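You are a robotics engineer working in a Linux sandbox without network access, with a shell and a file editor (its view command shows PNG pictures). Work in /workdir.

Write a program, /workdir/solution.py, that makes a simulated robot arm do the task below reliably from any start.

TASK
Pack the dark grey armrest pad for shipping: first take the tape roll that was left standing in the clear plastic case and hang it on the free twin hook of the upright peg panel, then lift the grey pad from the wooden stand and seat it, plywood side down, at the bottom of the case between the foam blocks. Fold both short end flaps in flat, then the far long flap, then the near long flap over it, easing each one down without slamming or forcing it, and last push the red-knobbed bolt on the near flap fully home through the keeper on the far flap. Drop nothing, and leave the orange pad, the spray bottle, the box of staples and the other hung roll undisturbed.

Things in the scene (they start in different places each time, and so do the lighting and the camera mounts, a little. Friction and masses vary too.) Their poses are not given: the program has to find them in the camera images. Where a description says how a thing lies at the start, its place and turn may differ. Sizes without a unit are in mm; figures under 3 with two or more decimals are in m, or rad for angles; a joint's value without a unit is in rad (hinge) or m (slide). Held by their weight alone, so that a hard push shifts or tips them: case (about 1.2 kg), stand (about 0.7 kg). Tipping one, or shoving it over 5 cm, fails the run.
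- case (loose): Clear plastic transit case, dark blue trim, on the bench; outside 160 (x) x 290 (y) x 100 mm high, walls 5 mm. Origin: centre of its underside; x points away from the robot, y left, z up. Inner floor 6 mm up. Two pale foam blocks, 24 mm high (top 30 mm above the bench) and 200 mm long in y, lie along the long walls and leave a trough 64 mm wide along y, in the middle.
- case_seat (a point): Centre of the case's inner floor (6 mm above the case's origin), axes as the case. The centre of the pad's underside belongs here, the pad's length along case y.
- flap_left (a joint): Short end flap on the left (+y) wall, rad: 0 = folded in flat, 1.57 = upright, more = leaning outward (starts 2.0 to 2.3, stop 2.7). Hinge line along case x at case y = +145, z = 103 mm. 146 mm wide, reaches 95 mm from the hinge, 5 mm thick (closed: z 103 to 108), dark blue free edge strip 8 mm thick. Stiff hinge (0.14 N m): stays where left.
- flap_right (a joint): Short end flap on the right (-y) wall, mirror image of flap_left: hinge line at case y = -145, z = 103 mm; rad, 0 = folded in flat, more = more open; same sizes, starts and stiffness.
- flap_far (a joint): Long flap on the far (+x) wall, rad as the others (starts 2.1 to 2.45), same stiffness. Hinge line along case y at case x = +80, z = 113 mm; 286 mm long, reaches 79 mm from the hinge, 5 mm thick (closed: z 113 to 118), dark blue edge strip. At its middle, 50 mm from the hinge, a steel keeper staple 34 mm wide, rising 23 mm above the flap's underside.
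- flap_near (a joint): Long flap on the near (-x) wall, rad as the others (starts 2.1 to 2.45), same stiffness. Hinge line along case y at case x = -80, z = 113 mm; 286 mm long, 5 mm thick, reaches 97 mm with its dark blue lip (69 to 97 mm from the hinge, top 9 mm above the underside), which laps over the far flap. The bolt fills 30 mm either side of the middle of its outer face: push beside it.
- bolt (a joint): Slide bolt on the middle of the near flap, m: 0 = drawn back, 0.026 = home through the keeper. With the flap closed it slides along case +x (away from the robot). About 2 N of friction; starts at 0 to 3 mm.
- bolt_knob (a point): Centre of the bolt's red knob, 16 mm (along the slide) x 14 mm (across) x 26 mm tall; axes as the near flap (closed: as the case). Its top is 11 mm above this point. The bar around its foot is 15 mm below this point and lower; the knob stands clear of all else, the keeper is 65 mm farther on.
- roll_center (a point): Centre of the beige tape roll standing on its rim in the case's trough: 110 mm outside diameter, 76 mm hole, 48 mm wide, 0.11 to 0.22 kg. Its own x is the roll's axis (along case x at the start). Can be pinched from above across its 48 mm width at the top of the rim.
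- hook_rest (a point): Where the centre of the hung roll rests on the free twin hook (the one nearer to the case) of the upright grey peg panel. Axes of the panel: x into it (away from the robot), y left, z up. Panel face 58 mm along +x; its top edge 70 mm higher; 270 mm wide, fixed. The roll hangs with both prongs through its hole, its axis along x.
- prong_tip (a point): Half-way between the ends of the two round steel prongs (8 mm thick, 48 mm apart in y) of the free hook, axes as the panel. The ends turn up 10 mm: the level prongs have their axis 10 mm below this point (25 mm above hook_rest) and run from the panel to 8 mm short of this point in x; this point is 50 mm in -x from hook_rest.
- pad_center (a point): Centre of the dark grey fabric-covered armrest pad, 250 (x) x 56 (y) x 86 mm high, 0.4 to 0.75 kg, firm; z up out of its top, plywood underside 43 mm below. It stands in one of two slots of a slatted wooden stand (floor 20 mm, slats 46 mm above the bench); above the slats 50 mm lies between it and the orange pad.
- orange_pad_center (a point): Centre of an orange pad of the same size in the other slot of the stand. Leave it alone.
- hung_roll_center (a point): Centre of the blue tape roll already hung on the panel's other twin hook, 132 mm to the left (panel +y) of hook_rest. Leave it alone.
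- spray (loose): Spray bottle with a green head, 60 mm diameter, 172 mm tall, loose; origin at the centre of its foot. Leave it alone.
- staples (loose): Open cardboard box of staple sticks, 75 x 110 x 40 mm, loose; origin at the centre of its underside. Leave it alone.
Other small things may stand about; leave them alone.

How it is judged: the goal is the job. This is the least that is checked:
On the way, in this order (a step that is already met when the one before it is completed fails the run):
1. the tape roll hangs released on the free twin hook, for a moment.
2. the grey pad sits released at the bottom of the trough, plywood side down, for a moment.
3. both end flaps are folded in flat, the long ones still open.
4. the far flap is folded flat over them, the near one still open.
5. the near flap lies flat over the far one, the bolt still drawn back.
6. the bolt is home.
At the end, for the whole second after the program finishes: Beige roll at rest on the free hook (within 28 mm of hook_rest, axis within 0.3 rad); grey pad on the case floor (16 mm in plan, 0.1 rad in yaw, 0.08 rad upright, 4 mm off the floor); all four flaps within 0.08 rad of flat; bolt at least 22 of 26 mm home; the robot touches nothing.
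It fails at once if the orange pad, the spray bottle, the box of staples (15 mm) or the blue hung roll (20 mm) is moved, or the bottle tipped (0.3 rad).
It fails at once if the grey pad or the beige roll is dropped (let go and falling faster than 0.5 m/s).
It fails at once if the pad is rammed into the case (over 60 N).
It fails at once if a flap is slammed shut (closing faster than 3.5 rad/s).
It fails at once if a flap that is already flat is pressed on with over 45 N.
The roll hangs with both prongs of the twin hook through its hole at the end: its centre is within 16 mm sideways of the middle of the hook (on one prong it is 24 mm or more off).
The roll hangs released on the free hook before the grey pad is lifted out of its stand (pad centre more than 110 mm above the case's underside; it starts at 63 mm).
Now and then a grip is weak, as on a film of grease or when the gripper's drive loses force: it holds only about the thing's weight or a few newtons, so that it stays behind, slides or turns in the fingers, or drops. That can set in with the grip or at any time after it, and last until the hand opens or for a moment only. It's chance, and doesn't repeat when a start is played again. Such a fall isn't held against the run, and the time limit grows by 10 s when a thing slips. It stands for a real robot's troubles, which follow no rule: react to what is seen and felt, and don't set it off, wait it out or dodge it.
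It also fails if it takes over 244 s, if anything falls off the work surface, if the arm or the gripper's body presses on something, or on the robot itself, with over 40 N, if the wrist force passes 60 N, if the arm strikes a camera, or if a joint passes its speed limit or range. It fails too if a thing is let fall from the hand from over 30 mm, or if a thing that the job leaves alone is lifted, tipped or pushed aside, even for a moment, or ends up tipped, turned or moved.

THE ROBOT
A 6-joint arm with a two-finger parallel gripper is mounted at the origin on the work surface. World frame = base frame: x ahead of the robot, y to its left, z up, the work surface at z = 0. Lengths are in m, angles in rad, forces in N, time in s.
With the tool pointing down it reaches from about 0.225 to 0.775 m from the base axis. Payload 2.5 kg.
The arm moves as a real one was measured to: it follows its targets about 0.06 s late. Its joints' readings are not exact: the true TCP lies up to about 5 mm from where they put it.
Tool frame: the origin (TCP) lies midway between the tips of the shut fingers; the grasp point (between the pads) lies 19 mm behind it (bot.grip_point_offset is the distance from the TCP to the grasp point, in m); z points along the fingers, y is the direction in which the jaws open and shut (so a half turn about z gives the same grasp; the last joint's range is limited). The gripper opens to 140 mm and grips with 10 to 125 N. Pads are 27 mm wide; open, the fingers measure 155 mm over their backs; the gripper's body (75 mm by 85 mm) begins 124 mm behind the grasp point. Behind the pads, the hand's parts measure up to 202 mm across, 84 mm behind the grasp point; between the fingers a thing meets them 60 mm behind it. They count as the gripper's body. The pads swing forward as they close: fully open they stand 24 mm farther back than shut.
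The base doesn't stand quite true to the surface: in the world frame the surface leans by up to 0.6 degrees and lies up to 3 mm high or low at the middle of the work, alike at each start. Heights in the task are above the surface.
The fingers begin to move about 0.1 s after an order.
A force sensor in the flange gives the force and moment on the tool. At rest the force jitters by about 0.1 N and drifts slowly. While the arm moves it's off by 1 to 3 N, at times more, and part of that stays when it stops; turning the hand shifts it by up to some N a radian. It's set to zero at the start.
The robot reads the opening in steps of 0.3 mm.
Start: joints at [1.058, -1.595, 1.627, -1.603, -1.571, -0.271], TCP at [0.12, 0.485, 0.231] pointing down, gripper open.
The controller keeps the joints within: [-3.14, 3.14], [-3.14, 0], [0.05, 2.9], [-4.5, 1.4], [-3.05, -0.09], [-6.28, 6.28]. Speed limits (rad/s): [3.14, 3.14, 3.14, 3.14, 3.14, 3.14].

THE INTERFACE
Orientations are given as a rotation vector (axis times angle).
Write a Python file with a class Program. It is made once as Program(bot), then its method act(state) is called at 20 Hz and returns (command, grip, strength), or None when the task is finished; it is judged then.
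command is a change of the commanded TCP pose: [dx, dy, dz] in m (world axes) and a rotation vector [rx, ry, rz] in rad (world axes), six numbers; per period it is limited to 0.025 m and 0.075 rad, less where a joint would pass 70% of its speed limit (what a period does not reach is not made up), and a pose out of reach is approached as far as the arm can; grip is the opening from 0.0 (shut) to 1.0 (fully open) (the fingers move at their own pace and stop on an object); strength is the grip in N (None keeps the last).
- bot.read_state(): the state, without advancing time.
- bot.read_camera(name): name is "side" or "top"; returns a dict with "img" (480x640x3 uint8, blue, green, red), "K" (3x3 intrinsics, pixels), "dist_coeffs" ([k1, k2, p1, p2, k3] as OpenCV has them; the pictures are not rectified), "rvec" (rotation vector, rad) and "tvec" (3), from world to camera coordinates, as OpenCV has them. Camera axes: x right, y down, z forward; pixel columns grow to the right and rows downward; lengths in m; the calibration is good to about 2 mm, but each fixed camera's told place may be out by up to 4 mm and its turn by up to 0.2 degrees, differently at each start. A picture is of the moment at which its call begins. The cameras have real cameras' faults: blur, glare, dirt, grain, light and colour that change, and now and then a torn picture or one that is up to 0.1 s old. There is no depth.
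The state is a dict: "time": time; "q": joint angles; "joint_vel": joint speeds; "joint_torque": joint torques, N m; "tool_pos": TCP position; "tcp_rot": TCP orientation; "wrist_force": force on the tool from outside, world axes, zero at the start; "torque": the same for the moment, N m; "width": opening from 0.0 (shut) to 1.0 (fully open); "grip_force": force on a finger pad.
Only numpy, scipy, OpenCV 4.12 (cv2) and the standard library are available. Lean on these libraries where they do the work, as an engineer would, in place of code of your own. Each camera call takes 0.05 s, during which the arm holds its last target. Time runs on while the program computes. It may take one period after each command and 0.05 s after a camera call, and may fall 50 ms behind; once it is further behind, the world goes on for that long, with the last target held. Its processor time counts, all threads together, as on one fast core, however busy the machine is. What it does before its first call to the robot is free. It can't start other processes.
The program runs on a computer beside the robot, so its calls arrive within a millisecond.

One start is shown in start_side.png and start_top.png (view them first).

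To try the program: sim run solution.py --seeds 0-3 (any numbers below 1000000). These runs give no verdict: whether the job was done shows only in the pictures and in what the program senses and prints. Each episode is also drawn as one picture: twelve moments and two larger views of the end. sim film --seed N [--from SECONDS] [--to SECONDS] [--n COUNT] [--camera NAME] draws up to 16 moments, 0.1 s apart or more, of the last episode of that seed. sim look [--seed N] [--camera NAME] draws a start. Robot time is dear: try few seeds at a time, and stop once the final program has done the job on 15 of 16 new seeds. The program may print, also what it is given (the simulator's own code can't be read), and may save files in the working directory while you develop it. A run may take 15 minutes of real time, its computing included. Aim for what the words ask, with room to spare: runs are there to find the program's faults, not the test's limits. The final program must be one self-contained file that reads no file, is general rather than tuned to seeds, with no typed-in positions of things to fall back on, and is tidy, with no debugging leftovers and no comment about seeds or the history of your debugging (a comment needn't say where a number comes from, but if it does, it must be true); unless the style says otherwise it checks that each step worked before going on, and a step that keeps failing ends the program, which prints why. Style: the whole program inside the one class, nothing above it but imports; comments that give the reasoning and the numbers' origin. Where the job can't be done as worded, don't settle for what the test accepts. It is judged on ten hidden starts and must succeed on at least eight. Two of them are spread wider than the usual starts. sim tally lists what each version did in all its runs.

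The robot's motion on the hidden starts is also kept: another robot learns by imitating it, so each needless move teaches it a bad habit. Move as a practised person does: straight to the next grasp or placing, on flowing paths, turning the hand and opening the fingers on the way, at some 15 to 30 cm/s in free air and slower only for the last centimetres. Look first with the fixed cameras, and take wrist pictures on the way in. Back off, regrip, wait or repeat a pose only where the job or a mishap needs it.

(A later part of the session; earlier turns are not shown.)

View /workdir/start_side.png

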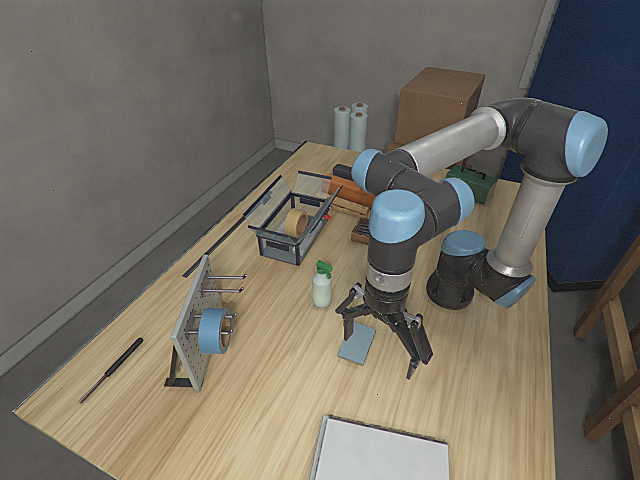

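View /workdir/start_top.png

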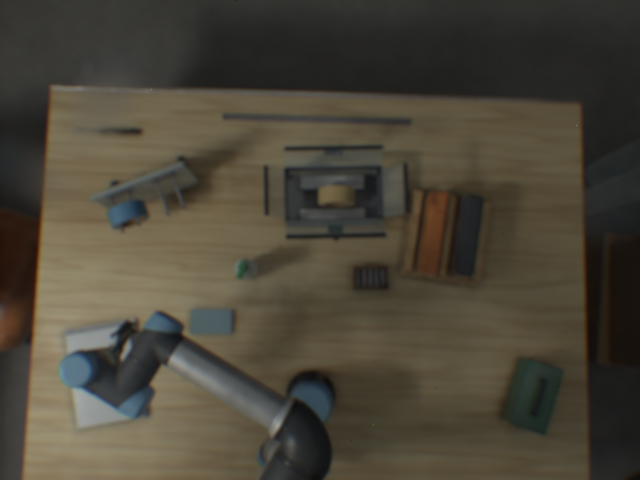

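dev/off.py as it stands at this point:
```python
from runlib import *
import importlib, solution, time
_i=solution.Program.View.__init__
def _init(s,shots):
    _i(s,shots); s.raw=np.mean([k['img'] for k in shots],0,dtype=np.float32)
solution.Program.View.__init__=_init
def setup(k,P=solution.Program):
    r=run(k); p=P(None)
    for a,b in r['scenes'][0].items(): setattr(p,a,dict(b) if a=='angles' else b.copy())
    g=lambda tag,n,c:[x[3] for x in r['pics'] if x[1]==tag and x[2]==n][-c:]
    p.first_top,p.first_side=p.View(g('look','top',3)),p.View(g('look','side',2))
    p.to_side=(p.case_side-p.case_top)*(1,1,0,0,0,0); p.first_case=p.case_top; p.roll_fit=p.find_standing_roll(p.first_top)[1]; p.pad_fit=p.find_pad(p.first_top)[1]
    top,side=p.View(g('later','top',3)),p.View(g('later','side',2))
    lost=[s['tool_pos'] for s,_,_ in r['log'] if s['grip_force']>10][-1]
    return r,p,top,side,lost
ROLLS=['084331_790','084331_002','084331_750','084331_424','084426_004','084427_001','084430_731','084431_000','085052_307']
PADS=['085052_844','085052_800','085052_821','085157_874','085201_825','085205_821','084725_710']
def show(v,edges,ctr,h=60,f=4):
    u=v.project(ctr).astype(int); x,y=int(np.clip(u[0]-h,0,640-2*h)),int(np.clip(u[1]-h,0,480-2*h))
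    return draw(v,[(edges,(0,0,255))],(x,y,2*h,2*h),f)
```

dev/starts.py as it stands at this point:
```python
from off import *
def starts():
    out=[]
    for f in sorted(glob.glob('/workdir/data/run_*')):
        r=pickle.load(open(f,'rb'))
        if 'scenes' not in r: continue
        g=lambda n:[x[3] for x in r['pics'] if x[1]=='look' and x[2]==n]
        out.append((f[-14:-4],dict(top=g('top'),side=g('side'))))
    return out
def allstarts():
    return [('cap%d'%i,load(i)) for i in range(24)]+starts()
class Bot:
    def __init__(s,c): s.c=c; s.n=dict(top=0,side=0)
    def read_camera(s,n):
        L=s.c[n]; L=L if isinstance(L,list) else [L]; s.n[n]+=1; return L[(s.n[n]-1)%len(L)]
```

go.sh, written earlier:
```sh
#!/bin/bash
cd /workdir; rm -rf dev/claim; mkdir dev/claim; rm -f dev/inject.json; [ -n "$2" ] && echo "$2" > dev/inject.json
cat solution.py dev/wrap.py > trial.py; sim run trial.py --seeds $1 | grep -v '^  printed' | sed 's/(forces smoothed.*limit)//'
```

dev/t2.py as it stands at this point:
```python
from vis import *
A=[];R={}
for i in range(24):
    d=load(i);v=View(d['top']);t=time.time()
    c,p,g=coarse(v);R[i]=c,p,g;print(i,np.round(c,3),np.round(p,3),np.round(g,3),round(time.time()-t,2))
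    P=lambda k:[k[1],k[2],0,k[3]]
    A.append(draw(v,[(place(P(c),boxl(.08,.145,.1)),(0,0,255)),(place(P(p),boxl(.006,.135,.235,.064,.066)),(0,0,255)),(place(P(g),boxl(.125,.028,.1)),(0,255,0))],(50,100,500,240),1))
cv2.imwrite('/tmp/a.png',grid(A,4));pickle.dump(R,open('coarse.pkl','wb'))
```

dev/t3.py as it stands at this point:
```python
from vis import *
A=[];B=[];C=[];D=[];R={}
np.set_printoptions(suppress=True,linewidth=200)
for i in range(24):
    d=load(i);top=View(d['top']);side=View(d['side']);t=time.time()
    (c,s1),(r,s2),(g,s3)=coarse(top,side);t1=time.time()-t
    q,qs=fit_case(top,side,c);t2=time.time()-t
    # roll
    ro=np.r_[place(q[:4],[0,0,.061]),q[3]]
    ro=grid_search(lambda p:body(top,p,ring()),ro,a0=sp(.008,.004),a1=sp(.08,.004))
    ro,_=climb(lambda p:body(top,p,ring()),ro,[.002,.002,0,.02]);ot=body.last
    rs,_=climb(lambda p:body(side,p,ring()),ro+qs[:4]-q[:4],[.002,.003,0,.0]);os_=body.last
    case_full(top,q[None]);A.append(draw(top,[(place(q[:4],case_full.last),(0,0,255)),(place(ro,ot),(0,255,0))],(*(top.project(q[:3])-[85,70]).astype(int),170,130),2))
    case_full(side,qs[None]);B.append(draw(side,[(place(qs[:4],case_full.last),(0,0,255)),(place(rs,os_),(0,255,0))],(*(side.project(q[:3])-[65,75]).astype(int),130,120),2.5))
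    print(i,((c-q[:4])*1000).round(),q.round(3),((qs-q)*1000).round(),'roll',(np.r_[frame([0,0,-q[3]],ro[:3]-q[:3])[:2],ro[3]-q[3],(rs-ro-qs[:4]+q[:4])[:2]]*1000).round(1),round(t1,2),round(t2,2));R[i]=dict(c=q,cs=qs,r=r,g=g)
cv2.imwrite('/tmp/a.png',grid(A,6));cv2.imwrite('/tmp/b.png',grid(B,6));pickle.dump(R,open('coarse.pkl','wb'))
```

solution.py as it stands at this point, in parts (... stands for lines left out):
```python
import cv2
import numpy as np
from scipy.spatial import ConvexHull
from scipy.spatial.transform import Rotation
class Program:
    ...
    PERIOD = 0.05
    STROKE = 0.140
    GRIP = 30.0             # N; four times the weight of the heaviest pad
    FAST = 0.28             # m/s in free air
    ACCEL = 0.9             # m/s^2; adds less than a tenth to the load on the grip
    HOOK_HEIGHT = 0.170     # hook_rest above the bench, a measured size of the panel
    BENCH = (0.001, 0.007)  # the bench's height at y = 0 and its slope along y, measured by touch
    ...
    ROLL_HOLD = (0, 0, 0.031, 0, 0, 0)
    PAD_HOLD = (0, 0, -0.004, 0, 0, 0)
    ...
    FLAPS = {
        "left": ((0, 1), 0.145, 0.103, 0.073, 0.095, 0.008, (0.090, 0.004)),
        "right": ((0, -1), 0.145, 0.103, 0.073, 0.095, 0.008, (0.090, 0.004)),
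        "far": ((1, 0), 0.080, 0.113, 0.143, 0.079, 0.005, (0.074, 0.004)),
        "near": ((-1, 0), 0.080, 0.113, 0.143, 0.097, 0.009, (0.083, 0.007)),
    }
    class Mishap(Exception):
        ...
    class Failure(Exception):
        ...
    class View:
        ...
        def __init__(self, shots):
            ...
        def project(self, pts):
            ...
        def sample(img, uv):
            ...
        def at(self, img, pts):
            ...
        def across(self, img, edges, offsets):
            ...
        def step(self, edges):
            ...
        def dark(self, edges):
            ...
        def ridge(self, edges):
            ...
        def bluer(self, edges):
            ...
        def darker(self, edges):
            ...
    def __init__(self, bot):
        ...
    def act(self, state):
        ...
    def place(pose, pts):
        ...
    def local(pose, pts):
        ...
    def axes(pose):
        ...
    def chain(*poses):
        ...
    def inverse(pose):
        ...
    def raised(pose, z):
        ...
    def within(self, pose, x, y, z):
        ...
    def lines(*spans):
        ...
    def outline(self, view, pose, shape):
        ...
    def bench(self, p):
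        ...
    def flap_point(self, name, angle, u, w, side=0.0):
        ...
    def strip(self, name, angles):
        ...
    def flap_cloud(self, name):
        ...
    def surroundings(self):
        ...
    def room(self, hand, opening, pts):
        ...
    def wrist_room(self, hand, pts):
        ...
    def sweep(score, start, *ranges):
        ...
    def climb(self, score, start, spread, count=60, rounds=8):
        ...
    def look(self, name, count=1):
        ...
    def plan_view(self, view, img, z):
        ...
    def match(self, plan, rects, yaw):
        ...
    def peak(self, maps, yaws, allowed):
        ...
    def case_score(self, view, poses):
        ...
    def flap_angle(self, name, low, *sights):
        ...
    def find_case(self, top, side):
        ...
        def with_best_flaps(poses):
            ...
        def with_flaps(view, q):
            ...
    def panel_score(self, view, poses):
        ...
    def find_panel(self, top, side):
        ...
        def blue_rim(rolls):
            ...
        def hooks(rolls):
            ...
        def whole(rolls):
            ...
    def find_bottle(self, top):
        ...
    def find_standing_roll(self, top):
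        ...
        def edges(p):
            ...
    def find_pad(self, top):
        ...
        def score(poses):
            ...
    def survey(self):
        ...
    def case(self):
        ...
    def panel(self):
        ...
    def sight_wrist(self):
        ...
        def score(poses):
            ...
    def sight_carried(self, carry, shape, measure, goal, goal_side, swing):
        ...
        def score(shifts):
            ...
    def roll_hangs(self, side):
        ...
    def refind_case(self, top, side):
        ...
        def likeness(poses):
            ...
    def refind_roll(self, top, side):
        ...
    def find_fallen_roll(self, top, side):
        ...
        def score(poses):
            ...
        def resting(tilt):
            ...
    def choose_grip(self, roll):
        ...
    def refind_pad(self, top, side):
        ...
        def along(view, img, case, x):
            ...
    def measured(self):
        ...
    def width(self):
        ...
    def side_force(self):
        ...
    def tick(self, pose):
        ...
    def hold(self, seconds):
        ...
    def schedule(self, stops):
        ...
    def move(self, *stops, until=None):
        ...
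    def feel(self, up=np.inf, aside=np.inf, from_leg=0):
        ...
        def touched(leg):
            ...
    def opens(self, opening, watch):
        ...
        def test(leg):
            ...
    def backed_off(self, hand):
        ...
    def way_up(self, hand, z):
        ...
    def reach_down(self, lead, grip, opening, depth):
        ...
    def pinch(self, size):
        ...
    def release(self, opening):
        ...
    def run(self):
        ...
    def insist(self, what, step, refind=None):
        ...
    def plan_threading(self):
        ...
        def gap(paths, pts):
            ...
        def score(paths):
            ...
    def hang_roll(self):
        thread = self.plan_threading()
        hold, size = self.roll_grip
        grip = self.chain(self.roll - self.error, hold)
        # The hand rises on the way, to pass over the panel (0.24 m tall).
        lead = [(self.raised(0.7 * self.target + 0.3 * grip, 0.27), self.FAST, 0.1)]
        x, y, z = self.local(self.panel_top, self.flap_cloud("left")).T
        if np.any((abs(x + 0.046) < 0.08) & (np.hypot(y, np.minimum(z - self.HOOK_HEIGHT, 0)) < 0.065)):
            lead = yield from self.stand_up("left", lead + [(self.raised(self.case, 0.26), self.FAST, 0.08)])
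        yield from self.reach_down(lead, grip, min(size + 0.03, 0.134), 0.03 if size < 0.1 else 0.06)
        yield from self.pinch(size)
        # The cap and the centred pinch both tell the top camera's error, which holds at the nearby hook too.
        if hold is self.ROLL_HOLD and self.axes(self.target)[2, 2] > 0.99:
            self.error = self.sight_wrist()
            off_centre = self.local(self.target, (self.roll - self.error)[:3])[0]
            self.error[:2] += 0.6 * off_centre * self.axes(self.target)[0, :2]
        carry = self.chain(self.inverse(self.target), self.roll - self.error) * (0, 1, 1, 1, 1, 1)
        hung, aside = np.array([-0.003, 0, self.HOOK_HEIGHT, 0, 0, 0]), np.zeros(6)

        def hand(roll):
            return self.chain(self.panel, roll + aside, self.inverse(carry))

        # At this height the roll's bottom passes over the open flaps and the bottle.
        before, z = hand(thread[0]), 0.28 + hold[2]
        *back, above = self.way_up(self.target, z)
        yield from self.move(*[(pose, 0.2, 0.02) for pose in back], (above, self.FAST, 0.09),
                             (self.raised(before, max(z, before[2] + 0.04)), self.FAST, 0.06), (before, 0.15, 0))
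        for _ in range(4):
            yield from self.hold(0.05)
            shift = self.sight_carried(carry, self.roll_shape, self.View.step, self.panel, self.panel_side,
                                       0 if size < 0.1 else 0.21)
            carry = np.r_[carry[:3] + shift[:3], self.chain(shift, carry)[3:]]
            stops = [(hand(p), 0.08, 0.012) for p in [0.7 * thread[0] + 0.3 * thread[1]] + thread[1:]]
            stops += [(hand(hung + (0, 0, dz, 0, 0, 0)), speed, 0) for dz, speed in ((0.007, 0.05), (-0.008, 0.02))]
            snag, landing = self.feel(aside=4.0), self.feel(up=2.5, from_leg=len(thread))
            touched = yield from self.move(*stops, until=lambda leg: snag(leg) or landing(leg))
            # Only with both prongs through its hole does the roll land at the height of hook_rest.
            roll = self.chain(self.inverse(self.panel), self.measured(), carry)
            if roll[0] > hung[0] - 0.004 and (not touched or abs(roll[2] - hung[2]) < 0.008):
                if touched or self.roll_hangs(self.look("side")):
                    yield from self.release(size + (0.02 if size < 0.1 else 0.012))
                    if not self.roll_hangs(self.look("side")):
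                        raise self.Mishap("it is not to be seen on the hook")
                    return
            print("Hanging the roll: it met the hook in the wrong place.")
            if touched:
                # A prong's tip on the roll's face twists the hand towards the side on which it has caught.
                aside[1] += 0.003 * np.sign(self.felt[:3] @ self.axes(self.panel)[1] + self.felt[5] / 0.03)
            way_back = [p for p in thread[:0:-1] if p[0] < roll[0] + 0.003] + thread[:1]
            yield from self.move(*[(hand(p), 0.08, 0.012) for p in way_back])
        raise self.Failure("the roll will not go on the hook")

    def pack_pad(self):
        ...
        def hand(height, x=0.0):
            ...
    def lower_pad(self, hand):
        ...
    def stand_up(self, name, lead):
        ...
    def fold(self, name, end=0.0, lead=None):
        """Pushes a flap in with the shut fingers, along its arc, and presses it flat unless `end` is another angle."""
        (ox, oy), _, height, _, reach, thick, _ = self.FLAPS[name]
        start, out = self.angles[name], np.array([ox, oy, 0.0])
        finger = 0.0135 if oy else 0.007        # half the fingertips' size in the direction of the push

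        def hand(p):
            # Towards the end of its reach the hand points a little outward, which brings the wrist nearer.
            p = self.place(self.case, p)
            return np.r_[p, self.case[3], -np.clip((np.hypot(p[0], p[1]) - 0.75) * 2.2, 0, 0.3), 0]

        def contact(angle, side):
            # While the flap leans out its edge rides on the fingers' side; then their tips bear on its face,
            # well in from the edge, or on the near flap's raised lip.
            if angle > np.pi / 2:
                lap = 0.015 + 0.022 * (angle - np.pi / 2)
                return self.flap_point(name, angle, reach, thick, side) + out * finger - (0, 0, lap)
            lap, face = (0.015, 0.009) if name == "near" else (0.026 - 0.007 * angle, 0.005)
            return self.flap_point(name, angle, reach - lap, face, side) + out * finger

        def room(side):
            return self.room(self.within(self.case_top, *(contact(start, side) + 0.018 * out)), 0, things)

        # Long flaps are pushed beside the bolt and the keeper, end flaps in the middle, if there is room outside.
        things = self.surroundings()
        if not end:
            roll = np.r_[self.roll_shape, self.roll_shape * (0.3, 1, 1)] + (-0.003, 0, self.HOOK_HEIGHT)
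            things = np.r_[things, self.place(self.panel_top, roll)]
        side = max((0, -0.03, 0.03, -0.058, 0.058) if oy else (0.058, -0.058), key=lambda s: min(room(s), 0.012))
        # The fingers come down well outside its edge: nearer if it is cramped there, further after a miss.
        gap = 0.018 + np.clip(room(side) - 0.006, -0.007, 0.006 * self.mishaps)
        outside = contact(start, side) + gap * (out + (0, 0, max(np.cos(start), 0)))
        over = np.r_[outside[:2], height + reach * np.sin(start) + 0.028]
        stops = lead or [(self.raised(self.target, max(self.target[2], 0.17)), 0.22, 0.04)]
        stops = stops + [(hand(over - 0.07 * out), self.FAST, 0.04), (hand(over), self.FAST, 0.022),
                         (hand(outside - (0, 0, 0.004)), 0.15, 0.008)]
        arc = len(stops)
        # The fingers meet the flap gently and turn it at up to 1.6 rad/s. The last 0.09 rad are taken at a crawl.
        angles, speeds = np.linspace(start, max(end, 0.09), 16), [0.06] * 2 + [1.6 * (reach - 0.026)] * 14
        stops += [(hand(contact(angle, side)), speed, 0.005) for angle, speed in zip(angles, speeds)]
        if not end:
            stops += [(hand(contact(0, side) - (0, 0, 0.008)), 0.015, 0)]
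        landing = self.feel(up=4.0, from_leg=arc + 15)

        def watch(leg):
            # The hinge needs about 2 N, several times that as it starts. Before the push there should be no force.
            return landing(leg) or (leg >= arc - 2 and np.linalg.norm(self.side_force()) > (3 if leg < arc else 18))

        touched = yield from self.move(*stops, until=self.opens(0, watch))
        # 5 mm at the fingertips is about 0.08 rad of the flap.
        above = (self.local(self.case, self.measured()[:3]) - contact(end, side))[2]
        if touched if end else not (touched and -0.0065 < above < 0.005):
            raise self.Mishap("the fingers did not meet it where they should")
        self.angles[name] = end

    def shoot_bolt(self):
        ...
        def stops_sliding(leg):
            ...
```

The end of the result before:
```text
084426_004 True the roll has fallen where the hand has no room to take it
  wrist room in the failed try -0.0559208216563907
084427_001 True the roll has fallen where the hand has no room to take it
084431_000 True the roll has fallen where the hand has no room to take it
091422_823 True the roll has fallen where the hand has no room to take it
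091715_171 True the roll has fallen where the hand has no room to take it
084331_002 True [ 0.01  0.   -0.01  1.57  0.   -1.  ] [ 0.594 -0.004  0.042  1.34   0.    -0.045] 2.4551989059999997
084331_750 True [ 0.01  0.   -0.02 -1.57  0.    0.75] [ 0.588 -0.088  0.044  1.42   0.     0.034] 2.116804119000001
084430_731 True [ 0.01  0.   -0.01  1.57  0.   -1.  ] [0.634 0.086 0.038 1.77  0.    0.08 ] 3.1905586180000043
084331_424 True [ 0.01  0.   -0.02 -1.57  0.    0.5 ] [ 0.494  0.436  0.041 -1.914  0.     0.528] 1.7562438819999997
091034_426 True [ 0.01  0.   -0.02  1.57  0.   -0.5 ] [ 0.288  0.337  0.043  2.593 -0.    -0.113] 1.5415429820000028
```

```bash
cd /workdir && rm -f dev/inject.json && sed 's/np.minimum(z - self.HOOK_HEIGHT, 0)) < 0.065/np.minimum(z - self.HOOK_HEIGHT, 0)) < 0.085/' solution.py > /tmp/s.py && cat /tmp/s.py dev/wrap.py > trial.py && sim run trial.py --seeds 31 | grep -v '^  printed'; dev/go.sh 50-53
```

```text
seed 31: ran (44.19 s, 0.14 s of it while the program computed)
  peaks (forces smoothed over 0.04 s; joint_speed as a share of its limit): {'wrist_N': 15.75, 'joint_speed': 0.37}
    0.0 092159_967 case (0.562 0.014 -0.01) panel (0.589 0.325 0.40) pad (0.554 -0.418 1.57) ang ['2.18', '2.14', '2.26', '2.18']
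    5.0 flap left [ -0.  178.7 178.3] shove 5.2
    8.1 pinch shift -3.4
    8.1 cap [1.4 5.7] -> [2.7 5.1]
    10.7 carry [  0.    0.6 -31. ] seen [-0.7 -0.1 -0.9  0. ]
    12.6 release roll [ -2.3  -0.5 203.3] [-1.4 -0.5  4. ]
    12.8 hangs 25 at 0 -2
    18.2 pinch shift -1.9
    18.2 cap [3.9 5.1] -> [4.2 5.6]
    21.8 carry [0.  0.3 4. ] seen [  3.    2.6   2.2 -50.9]
    23.8 release pad [-0.2 -0.3 42.4] [-8.6  1.3 18.7]
    28.3 flap right [  0.3 -89.2 106.9] shove 4.2
    32.0 flap left [  0.3  89.2 106.9] shove 4.0
    35.8 flap far [ 33.8  58.  117.4] shove 5.3
    39.8 flap near [ -5.2  57.9 120.9] shove 9.3
    42.8 bolt from -50.8 to -25.2 force 3.1 max 12.4
    Packed.
seed 31 drawn, picture: /workdir/pics/film_67_31.png
1 run
seed 50: ran (42.15 s, 0.2 s of it while the program computed)
  peaks : {'wrist_N': 18.09, 'joint_speed': 0.39}
    0.0 092403_652 case (0.563 -0.030 0.12) panel (0.501 0.451 0.22) pad (0.484 -0.370 1.64) ang ['2.15', '2.04', '2.25', '2.40']
    4.7 pinch shift 1.6
    4.7 cap [-4.8 -0.3] -> [-7.2 -0.7]
    7.7 carry [  0.    0.1 -31. ] seen [ 0.  -1.6 -1.   0. ]
    9.7 release roll [ -3.    1.5 202. ] [-4.3 -2.4 11.1]
    9.8 hangs 39 at -4 -2
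    15.6 pinch shift -1.7
    15.6 cap [-6.7 -0.7] -> [-6.2 -0.7]
    18.9 carry [0.  0.5 4. ] seen [ -0.1  -3.    2.1 -12.9]
    20.9 release pad [ 0.1 -0.5 43.8] [-9.1  1.9 17.3]
    25.2 flap right [  0.3 -89.2 107.5] shove 4.1
    29.6 flap left [  0.3  89.2 107.1] shove 8.2
    33.4 flap far [ 33.9  57.9 117.6] shove 7.5
    37.7 flap near [ -5.2  57.9 121.1] shove 6.7
    40.8 bolt from -47.3 to -23.2 force 2.8 max 10.5
    Packed.
seed 51: ran (48.41 s, 0.31 s of it while the program computed)
  peaks : {'wrist_N': 22.05, 'joint_speed': 0.39}
    0.0 092403_563 case (0.569 -0.074 -0.07) panel (0.587 0.277 0.34) pad (0.478 -0.477 1.70) ang ['2.13', '2.03', '2.13', '2.26']
    4.9 pinch shift 1.6
    4.9 cap [-2.   5.3] -> [-3.   8.4]
    7.6 carry [ -0.   -2.9 -31. ] seen [ 1.1 -0.7  0.3  0. ]
    9.3 release roll [ -4.2   3.7 204.2] [-1.4 -0.1  3.3]
    9.5 hangs 23 at -2 6
    15.0 pinch shift -1.9
    15.0 cap [-3.3  8.4] -> [-3.1  9.9]
    Seating the pad: it slipped out of the fingers.
    18.0 case moved [ 0.  -0.1 -0.6] ['2.11', '2.03', '2.12', '2.29']
    22.1 pinch shift -1.9
    22.1 cap [-3.3  8.4] -> [-3.   9.8]
    25.8 carry [0.  0.5 4. ] seen [  3.3  -0.1   3.3 -16.4]
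    27.8 release pad [-0.2 -0.4 43.5] [-7.1  1.6 16.5]
    32.1 flap right [  0.3 -89.1 107.7] shove 4.3
    36.3 flap left [  0.3  89.2 107.7] shove 4.1
    39.9 flap far [ 33.9  58.  118.1] shove 4.9
    44.1 flap near [ -5.3  58.  121.7] shove 10.4
    47.0 bolt from -49.0 to -25.1 force 2.9 max 12.8
    Packed.
seed 52: ran (40.56 s, 0.11 s of it while the program computed)
  peaks : {'wrist_N': 14.13, 'joint_speed': 0.37}
    0.0 092404_378 case (0.603 0.099 -0.12) panel (0.529 0.413 0.24) pad (0.476 -0.354 1.50) ang ['2.11', '2.01', '2.14', '2.16']
    4.4 pinch shift -1.6
    4.4 cap [-5.7  4.1] -> [-3.4  1.7]
    6.8 carry [ -0.    2.1 -31. ] seen [-1.2 -0.1 -0.1  0. ]
    8.7 release roll [ -1.8  -1.5 202.8] [-0.7  2.6  4.6]
    8.9 hangs 32 at -2 0
    14.4 pinch shift -1.7
    14.4 cap [-4.   1.8] -> [-2.6  1.3]
    18.1 carry [0.  1.4 4. ] seen [  2.7  -0.2   1.  -14.4]
    20.1 release pad [-0.  -1.4 43.7] [-10.5   0.6  19.8]
    24.4 flap right [  0.2 -89.2 106.7] shove 3.9
    28.6 flap left [ 30.3  89.2 107.5] shove 4.8
    32.2 flap far [ 33.8  58.1 117.5] shove 5.0
    36.2 flap near [ -5.2  58.  121. ] shove 11.3
    39.2 bolt from -47.4 to -24.0 force 3.0 max 11.6
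    Packed.
seed 53: ran (42.23 s, 0.18 s of it while the program computed)
  peaks : {'wrist_N': 16.49, 'joint_speed': 0.35}
    0.0 092404_320 case (0.623 0.058 0.11) panel (0.520 0.461 0.19) pad (0.555 -0.410 1.60) ang ['2.20', '2.08', '2.30', '2.31']
    4.6 pinch shift 0.0
    4.6 cap [-4.2  4.7] -> [-4.8  1.9]
    7.4 carry [  0.    2.8 -31. ] seen [-2.8 -3.9 -0.4  0. ]
    9.3 release roll [ -0.1   1.1 202.3] [-2.7 -1.7 10.7]
    9.5 hangs 55 at -2 -2
    15.4 pinch shift 0.0
    15.4 cap [-4.3  2. ] -> [-3.3  2.1]
    19.1 carry [-0.  1.  4.] seen [  0.6  -5.    2.4 -16.9]
    21.1 release pad [-0.  -1.  42.6] [-5.1 -0.3 13.3]
    25.5 flap right [  0.3 -89.2 107.6] shove 3.9
    29.8 flap left [  0.2  89.2 107.4] shove 5.4
    33.7 flap far [ 33.9  58.  117.8] shove 6.9
    37.9 flap near [ -5.3  58.  121.4] shove 9.7
    40.8 bolt from -49.1 to -24.9 force 3.1 max 7.8
    Packed.
seed 50 drawn, picture: /workdir/pics/film_71_50.png
seed 51 drawn, picture: /workdir/pics/film_71_51.png
seed 52 drawn, picture: /workdir/pics/film_71_52.png
seed 53 drawn, picture: /workdir/pics/film_71_53.png
4 run
```

```bash
cd /workdir/dev && cat > t33.py <<'E'
from off import *
import sys
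L=[]
for k in sys.argv[1:]:
    r=run(k); p=solution.Program(None); s=r['scenes'][-1]
    v=p.View([[x[3] for x in r['pics'] if x[2]=='side'][-1]]); v0=p.View([[x[3] for x in r['pics'] if x[2]=='side'][0]])
    t=p.View([[x[3] for x in r['pics'] if x[2]=='top'][-1]]); t0=p.View([[x[3] for x in r['pics'] if x[2]=='top'][0]])
    L+=[show(v,np.zeros((0,3)),s['case_top'][:3]+(0,0,.09),55,4),show(v,np.zeros((0,3)),s['panel_top'][:3]+(-.02,0,.15),55,4)]
    d=np.clip((t.light-t0.light)*300+128,0,255).astype(np.uint8)[100:340,100:540]; L.append(cv2.cvtColor(cv2.resize(d,(806,440)),cv2.COLOR_GRAY2BGR))
cv2.imwrite('/tmp/a.png',np.vstack([np.hstack(L[i:i+3]) for i in range(0,len(L),3)]))
r=run(sys.argv[1]); T=np.array([s['time'] for s,_,_ in r['log']]); X=np.array([s['tool_pos'] for s,_,_ in r['log']]); V=np.linalg.norm(np.diff(X,axis=0),axis=1)/np.diff(T)
im=np.full((700,1800,3),255,np.uint8); k=1800/T[-1]
for y in (0,.1,.2,.3): cv2.line(im,(0,int(680-y*2000)),(1800,int(680-y*2000)),(200,200,200)); 
for t in range(0,int(T[-1]),2): cv2.putText(im,str(t),(int(t*k),697),0,.4,(0,0,0))
for Y,c in ((V*2000,(0,0,0)),(X[1:,2]*2000,(255,0,0)),(np.array([s['width'] for s,_,_ in r['log']])[1:]*280,(0,160,0)),(np.array([np.linalg.norm(s['wrist_force']) for s,_,_ in r['log']])[1:]*10,(0,0,255))):
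    cv2.polylines(im,[np.c_[T[1:]*k,680-Y].astype(np.int32)],False,c,1,cv2.LINE_AA)
cv2.imwrite('/tmp/b.png',im)
E
python3 t33.py 092403_652 092403_563 092404_378 092159_967
```

View /tmp/a.png

View /tmp/b.png

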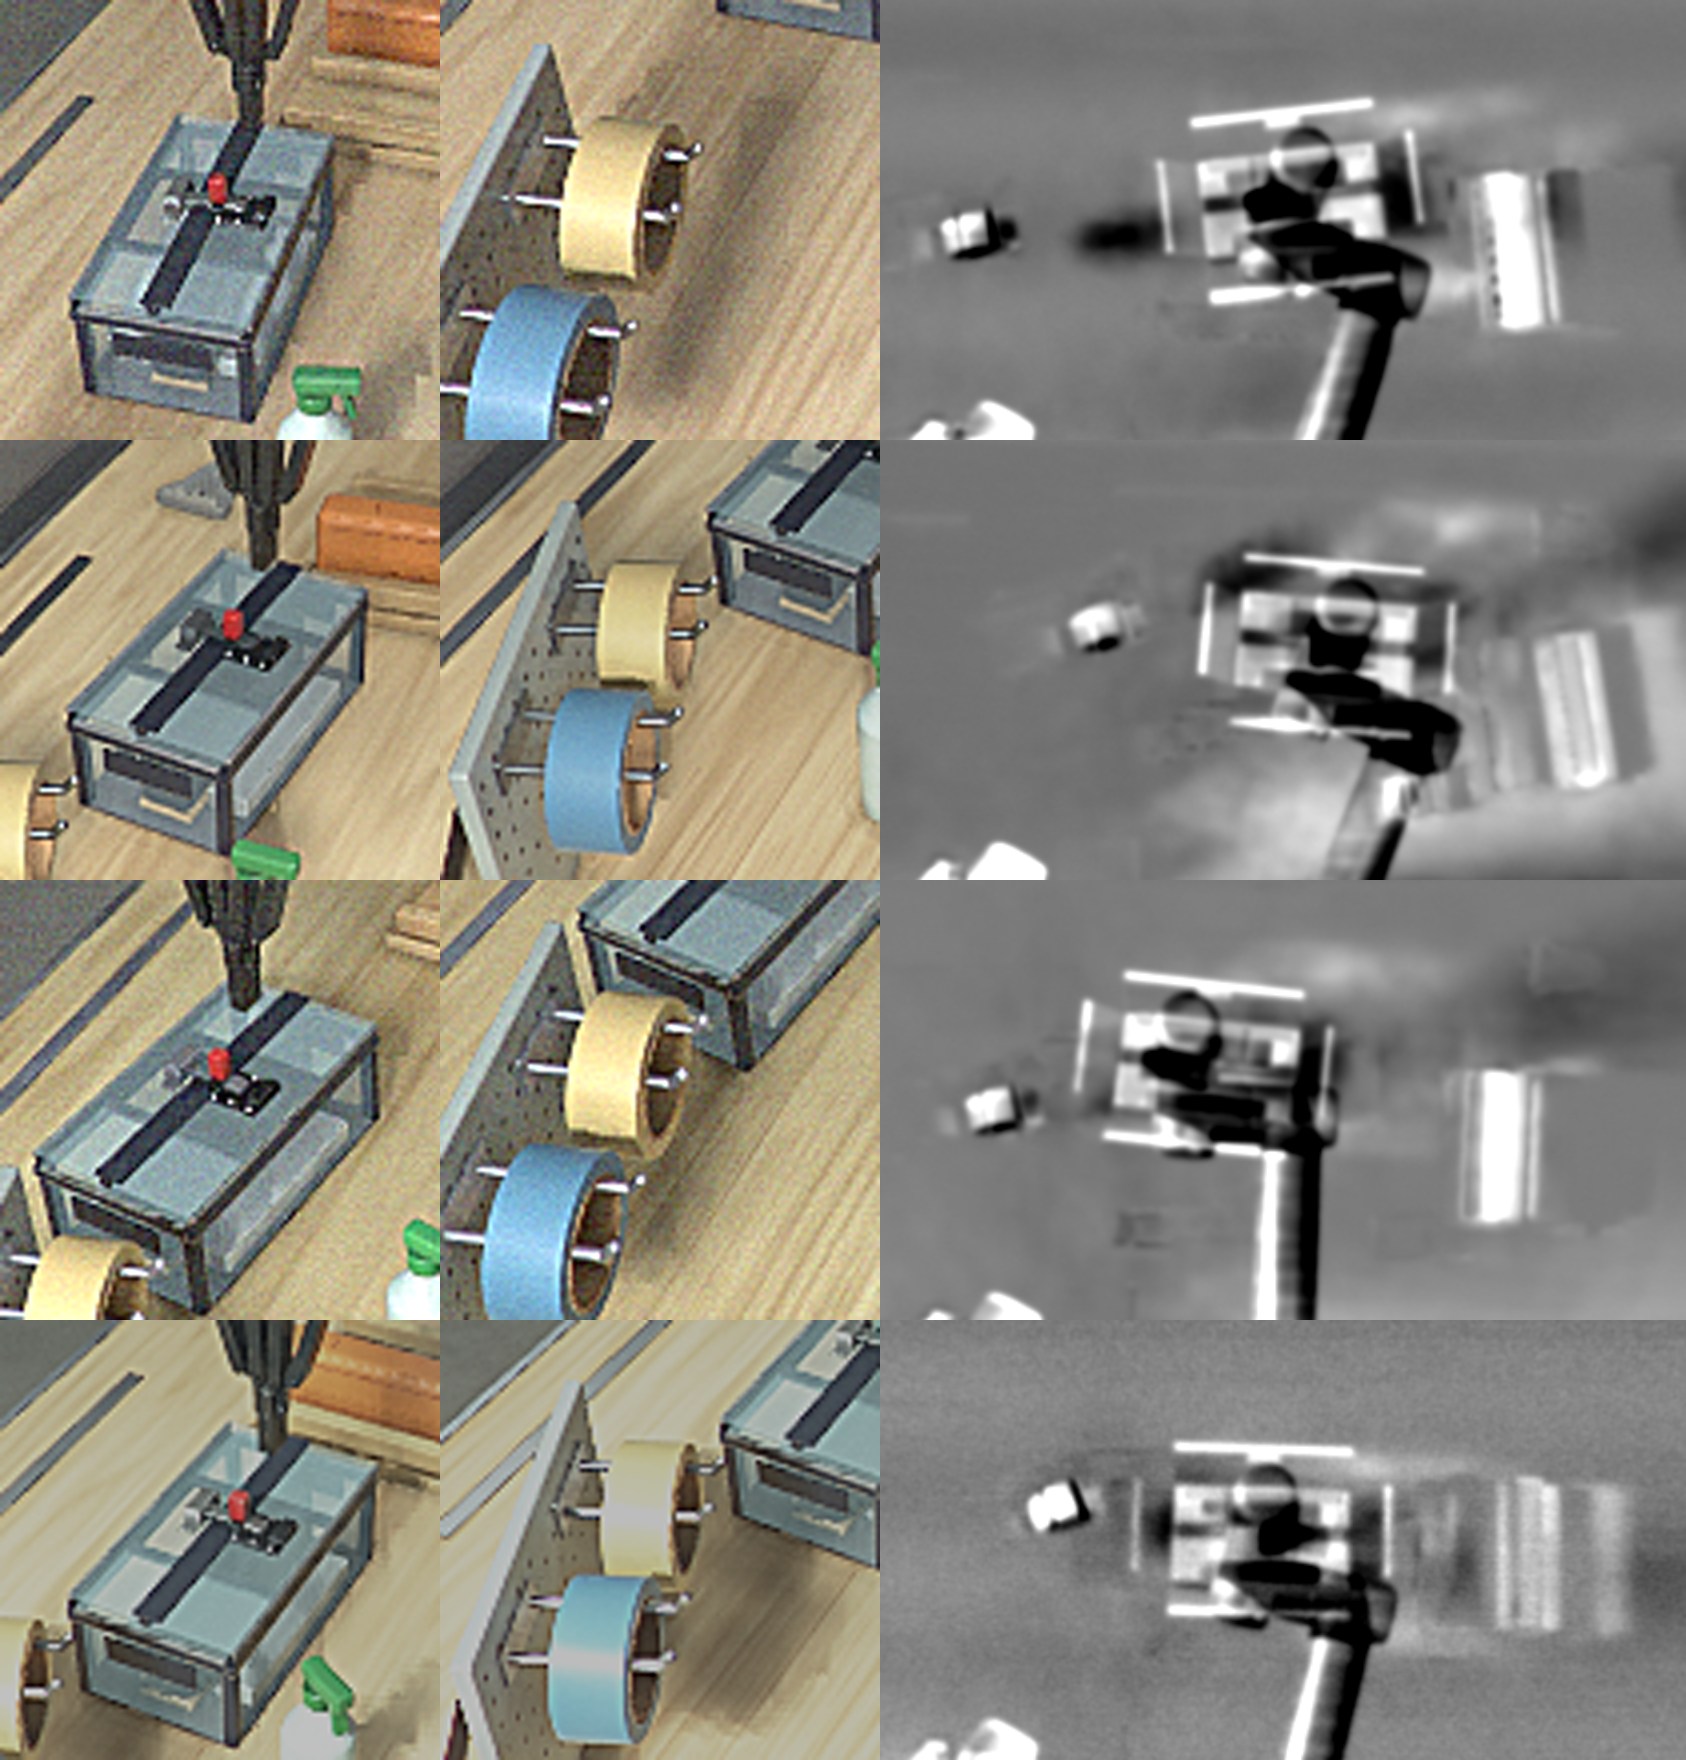

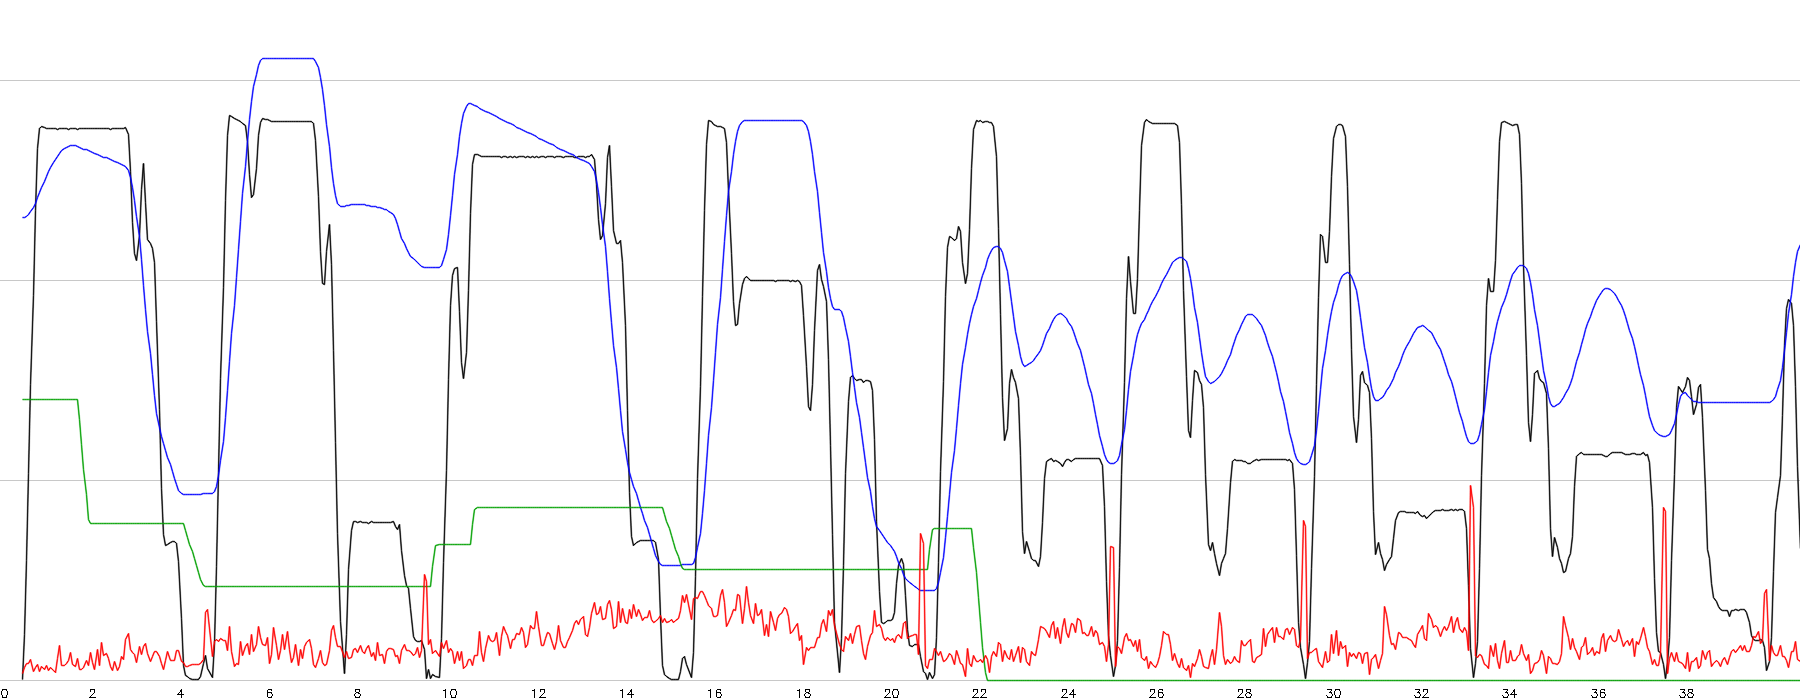

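```bash
cd /workdir && python3 - <<'E'
s=open('solution.py').read()
def rep(a,b):
    global s
    assert s.count(a)==1,(s.count(a),a); s=s.replace(a,b)
rep('''        # The fingers meet the flap gently and turn it at up to 1.6 rad/s. The last 0.09 rad are taken at a crawl.
        angles, speeds = np.linspace(start, max(end, 0.09), 16), [0.06] * 2 + [1.6 * (reach - 0.026)] * 14
''','''        # The fingers meet the flap gently and turn it at up to 1.6 rad/s. The last 7 mm are taken at a crawl.
        lever = reach - 0.026
        angles, speeds = np.linspace(start, max(end, 0.007 / lever), 16), [0.06] * 2 + [1.6 * lever] * 14
''')
open('solution.py','w').write(s)
E
cd dev; cat > t34.py <<'E'
from starts import *
from multiprocessing import Pool
S=allstarts(); seen=set(); U=[]
def job(i):
    k,c=S[i]; p=solution.Program(Bot(c)); p.survey(); rng=np.random.default_rng(i); out=[]
    base=dict(case=p.case_top,cs=p.case_side,panel=p.panel_top,ps=p.panel_side,pad=p.pad,roll=p.roll,bottle=np.r_[p.bottle.mean(0),0,0,0])
    fits=(p.case_score(p.first_side,p.case_side),p.roll_fit,p.panel_score(p.first_side,p.panel_side[None])[0],p.pad_fit)
    for rep in range(3):
        a=rng.uniform(-.18,.18); T=p.chain(np.r_[.55+rng.uniform(-.04,.04),rng.uniform(-.05,.05),0,a,0,0],[-.55,0,0,0,0,0]); Ti=p.inverse(T)
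        Ri=Rotation.from_euler('ZYX',Ti[3:]).as_matrix(); c2={}
        desc=[]
        for n in ('top','side'):
            gain=rng.uniform(.55,1.2)*rng.uniform(.88,1.12,3); bl=rng.uniform(.1,1.1); no=rng.uniform(0,6); c2[n]=[]; desc+=[gain.mean(),bl,no]
            for sh in c[n]:
                R=cv2.Rodrigues(sh['rvec'])[0]; d=dict(sh); d['rvec']=cv2.Rodrigues(R@Ri)[0].ravel(); d['tvec']=R@Ti[:3]+sh['tvec']
                d['img']=np.clip(cv2.GaussianBlur(sh['img']*gain,(0,0),bl)+rng.normal(0,no,sh['img'].shape),0,255).astype(np.uint8); c2[n].append(d)
        q=solution.Program(Bot(c2))
        try: q.survey(); ok=''
        except q.Failure as e: ok=str(e)
        new=dict(case=q.case_top,cs=q.case_side,panel=q.panel_top,ps=q.panel_side,pad=q.pad,roll=q.roll,bottle=np.r_[q.bottle.mean(0),0,0,0])
        bad={n:((p.chain(Ti,new[n])-base[n])[[0,1,3]]*1000).round() for n in base}
        bad={n:v for n,v in bad.items() if np.hypot(v[0],v[1])>(6 if n=='bottle' else 3.5) or (n!='bottle' and abs(v[2])>25)}
        da=np.array([q.angles[n]-p.angles[n] for n in p.angles])
        f2=(q.case_score(q.first_side,q.case_side),q.roll_fit,q.panel_score(q.first_side,q.panel_side[None])[0],q.pad_fit)
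        out.append((k,bad,da,ok,np.round(desc,1),f2,fits))
    return out
R=sum(Pool(4).map(job,range(len(S))),[])
for k,bad,da,ok,desc,f2,f in R:
    if bad or ok or abs(da).max()>.08: print(k,bad,da.round(2),ok,desc,np.round(f2))
print(len(R),'min fits clean',np.min([r[6] for r in R],0),'degraded',np.min([r[5] for r in R],0))
E
OMP_NUM_THREADS=1 python3 t34.py
```

```text
cap1 {'pad': array([ 4., -0.,  1.])} [-0.02  0.03 -0.    0.  ]  [0.8 0.7 5.1 0.6 1.  2.9] [144.  53. 376.  97.]
cap4 {'case': array([ 1., -5., -1.])} [ 0.08 -0.08 -0.01  0.01]  [1.  0.1 3.2 1.  0.2 2.3] [147.  62. 550. 119.]
cap9 {'case': array([-386.,  657.,  598.]), 'cs': array([-388.,  629.,  605.]), 'panel': array([-6., 19., -7.]), 'roll': array([-430.,  726.,  598.])} [-0.3   0.16 -0.33  0.07] the roll cannot be found in the pictures [0.7 0.8 5.3 0.8 0.6 1.3] [ 75.  17. 391.  96.]
cap10 {'case': array([-0.,  4.,  1.])} [-0.05  0.07 -0.   -0.  ]  [0.7 0.9 2.6 0.9 0.2 1.7] [136.  57. 442. 110.]
cap11 {'panel': array([ -13., -898.,  667.]), 'ps': array([ -24., -884.,  620.]), 'bottle': array([ 210., -256.,  -22.])} [ 0.01 -0.02 -0.01 -0.  ] the panel cannot be found in the pictures [1.1 0.7 2.4 0.7 1.  3.2] [127.  44. 119.  70.]
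cap11 {'case': array([0., 4., 1.])} [-0.05  0.07 -0.   -0.  ]  [0.7 0.5 4.9 1.  0.3 0.4] [150.  45. 423.  70.]
cap12 {'case': array([-0.,  4.,  0.])} [-0.07  0.05  0.   -0.01]  [0.7 0.9 4.7 0.6 0.8 4.3] [158.  57. 420.  99.]
cap15 {'pad': array([ 4., -2.,  6.])} [-0.02  0.02  0.   -0.  ]  [0.6 1.  2.8 0.7 0.2 0.3] [136.  56. 385. 104.]
cap19 {'case': array([ 1.,  2., 27.]), 'roll': array([-0., -0., 27.])} [-0.    0.07 -0.12 -0.04]  [0.8 0.3 0.8 0.6 0.9 2.8] [149.  58. 406. 117.]
cap20 {'case': array([-0.,  4.,  0.])} [-0.06  0.07  0.01 -0.01]  [0.8 1.1 4.2 0.6 0.2 0.1] [148.  55. 503. 113.]
cap20 {'case': array([0., 5., 1.])} [-0.06  0.07 -0.    0.  ]  [0.6 0.6 3.5 0.6 0.7 5. ] [142.  58. 465. 119.]
cap21 {'case': array([0., 4., 0.])} [-0.05  0.07  0.    0.  ]  [0.8 0.1 3.3 1.  0.6 4.2] [131.  61. 387. 123.]
084331_750 {'case': array([-0.,  5.,  2.])} [-0.06  0.08  0.    0.  ]  [0.7 0.6 0.6 0.8 1.1 0.9] [118.  59. 323. 111.]
084427_001 {'case': array([-1.,  5.,  1.])} [-0.07  0.06  0.03 -0.02]  [1.1 1.  4.3 0.6 1.  5.9] [127.  57. 373. 123.]
084725_757 {'case': array([-452.,  587.,  804.]), 'cs': array([-473.,  582.,  808.]), 'roll': array([-488.,  613.,  804.])} [-0.06  0.41 -0.22 -0.07] the roll cannot be found in the pictures [1.  1.  3.1 0.7 0.8 2.8] [ 73.  12. 328.  96.]
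085052_821 {'case': array([-1.,  5.,  2.])} [-0.08  0.08  0.02 -0.01]  [1.  0.6 2.6 0.7 0.3 1.8] [155.  58. 536. 112.]
085052_821 {'case': array([-0.,  4.,  1.])} [-0.06  0.06 -0.   -0.  ]  [0.6 0.5 3.2 0.8 1.1 5.3] [129.  56. 434. 114.]
085052_844 {'case': array([-0.,  5.,  5.])} [-0.07  0.08  0.01 -0.  ]  [0.8 0.3 5.6 0.9 0.4 3. ] [146.  64. 373. 103.]
085052_844 {'case': array([-1.,  4.,  3.])} [-0.06  0.07  0.01 -0.01]  [1.2 0.2 2.  0.7 0.2 0.4] [151.  64. 385. 104.]
085202_090 {'case': array([-0.,  5.,  3.])} [-0.07  0.08 -0.   -0.  ]  [1.  0.9 0.8 0.9 0.9 0.2] [126.  60. 380. 113.]
085202_090 {'case': array([-0.,  5.,  3.])} [-0.07  0.08  0.   -0.  ]  [0.8 0.3 1.5 1.  0.8 0.6] [129.  63. 391. 118.]
085205_821 {'case': array([-1.,  4.,  2.])} [-0.05  0.06  0.02 -0.01]  [1.1 1.1 0.7 1.2 0.9 5. ] [122.  46. 430. 108.]
085205_821 {'case': array([-1.,  4.,  1.])} [-0.06  0.06  0.04 -0.02]  [0.7 0.8 0.5 1.2 0.6 5.1] [137.  48. 478. 111.]
091034_450 {'case': array([-1.,  6.,  3.])} [-0.08  0.09  0.02 -0.01]  [0.6 1.  3.1 1.  0.9 6. ] [147.  53. 391. 115.]
091034_450 {'case': array([-1.,  6.,  2.])} [-0.08  0.08  0.02 -0.01]  [0.9 0.9 3.6 0.9 0.7 5. ] [153.  57. 404. 113.]
091820_129 {'case': array([-1.,  5.,  1.])} [-0.07  0.07  0.01 -0.01]  [1.2 0.8 6.  1.1 0.3 5.2] [152.  59. 510. 104.]
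091820_129 {'case': array([-1.,  5.,  1.])} [-0.08  0.08  0.01 -0.01]  [0.6 0.8 1.3 1.3 1.  4.2] [125.  60. 426. 103.]
091820_129 {'case': array([-1.,  5.,  2.])} [-0.07  0.07  0.01 -0.01]  [0.9 0.7 5.8 1.2 1.1 1.4] [120.  62. 412. 103.]
180 min fits clean [135.977  37.131 334.486  71.542] degraded [ 72.814  11.619 119.193  69.849]
```

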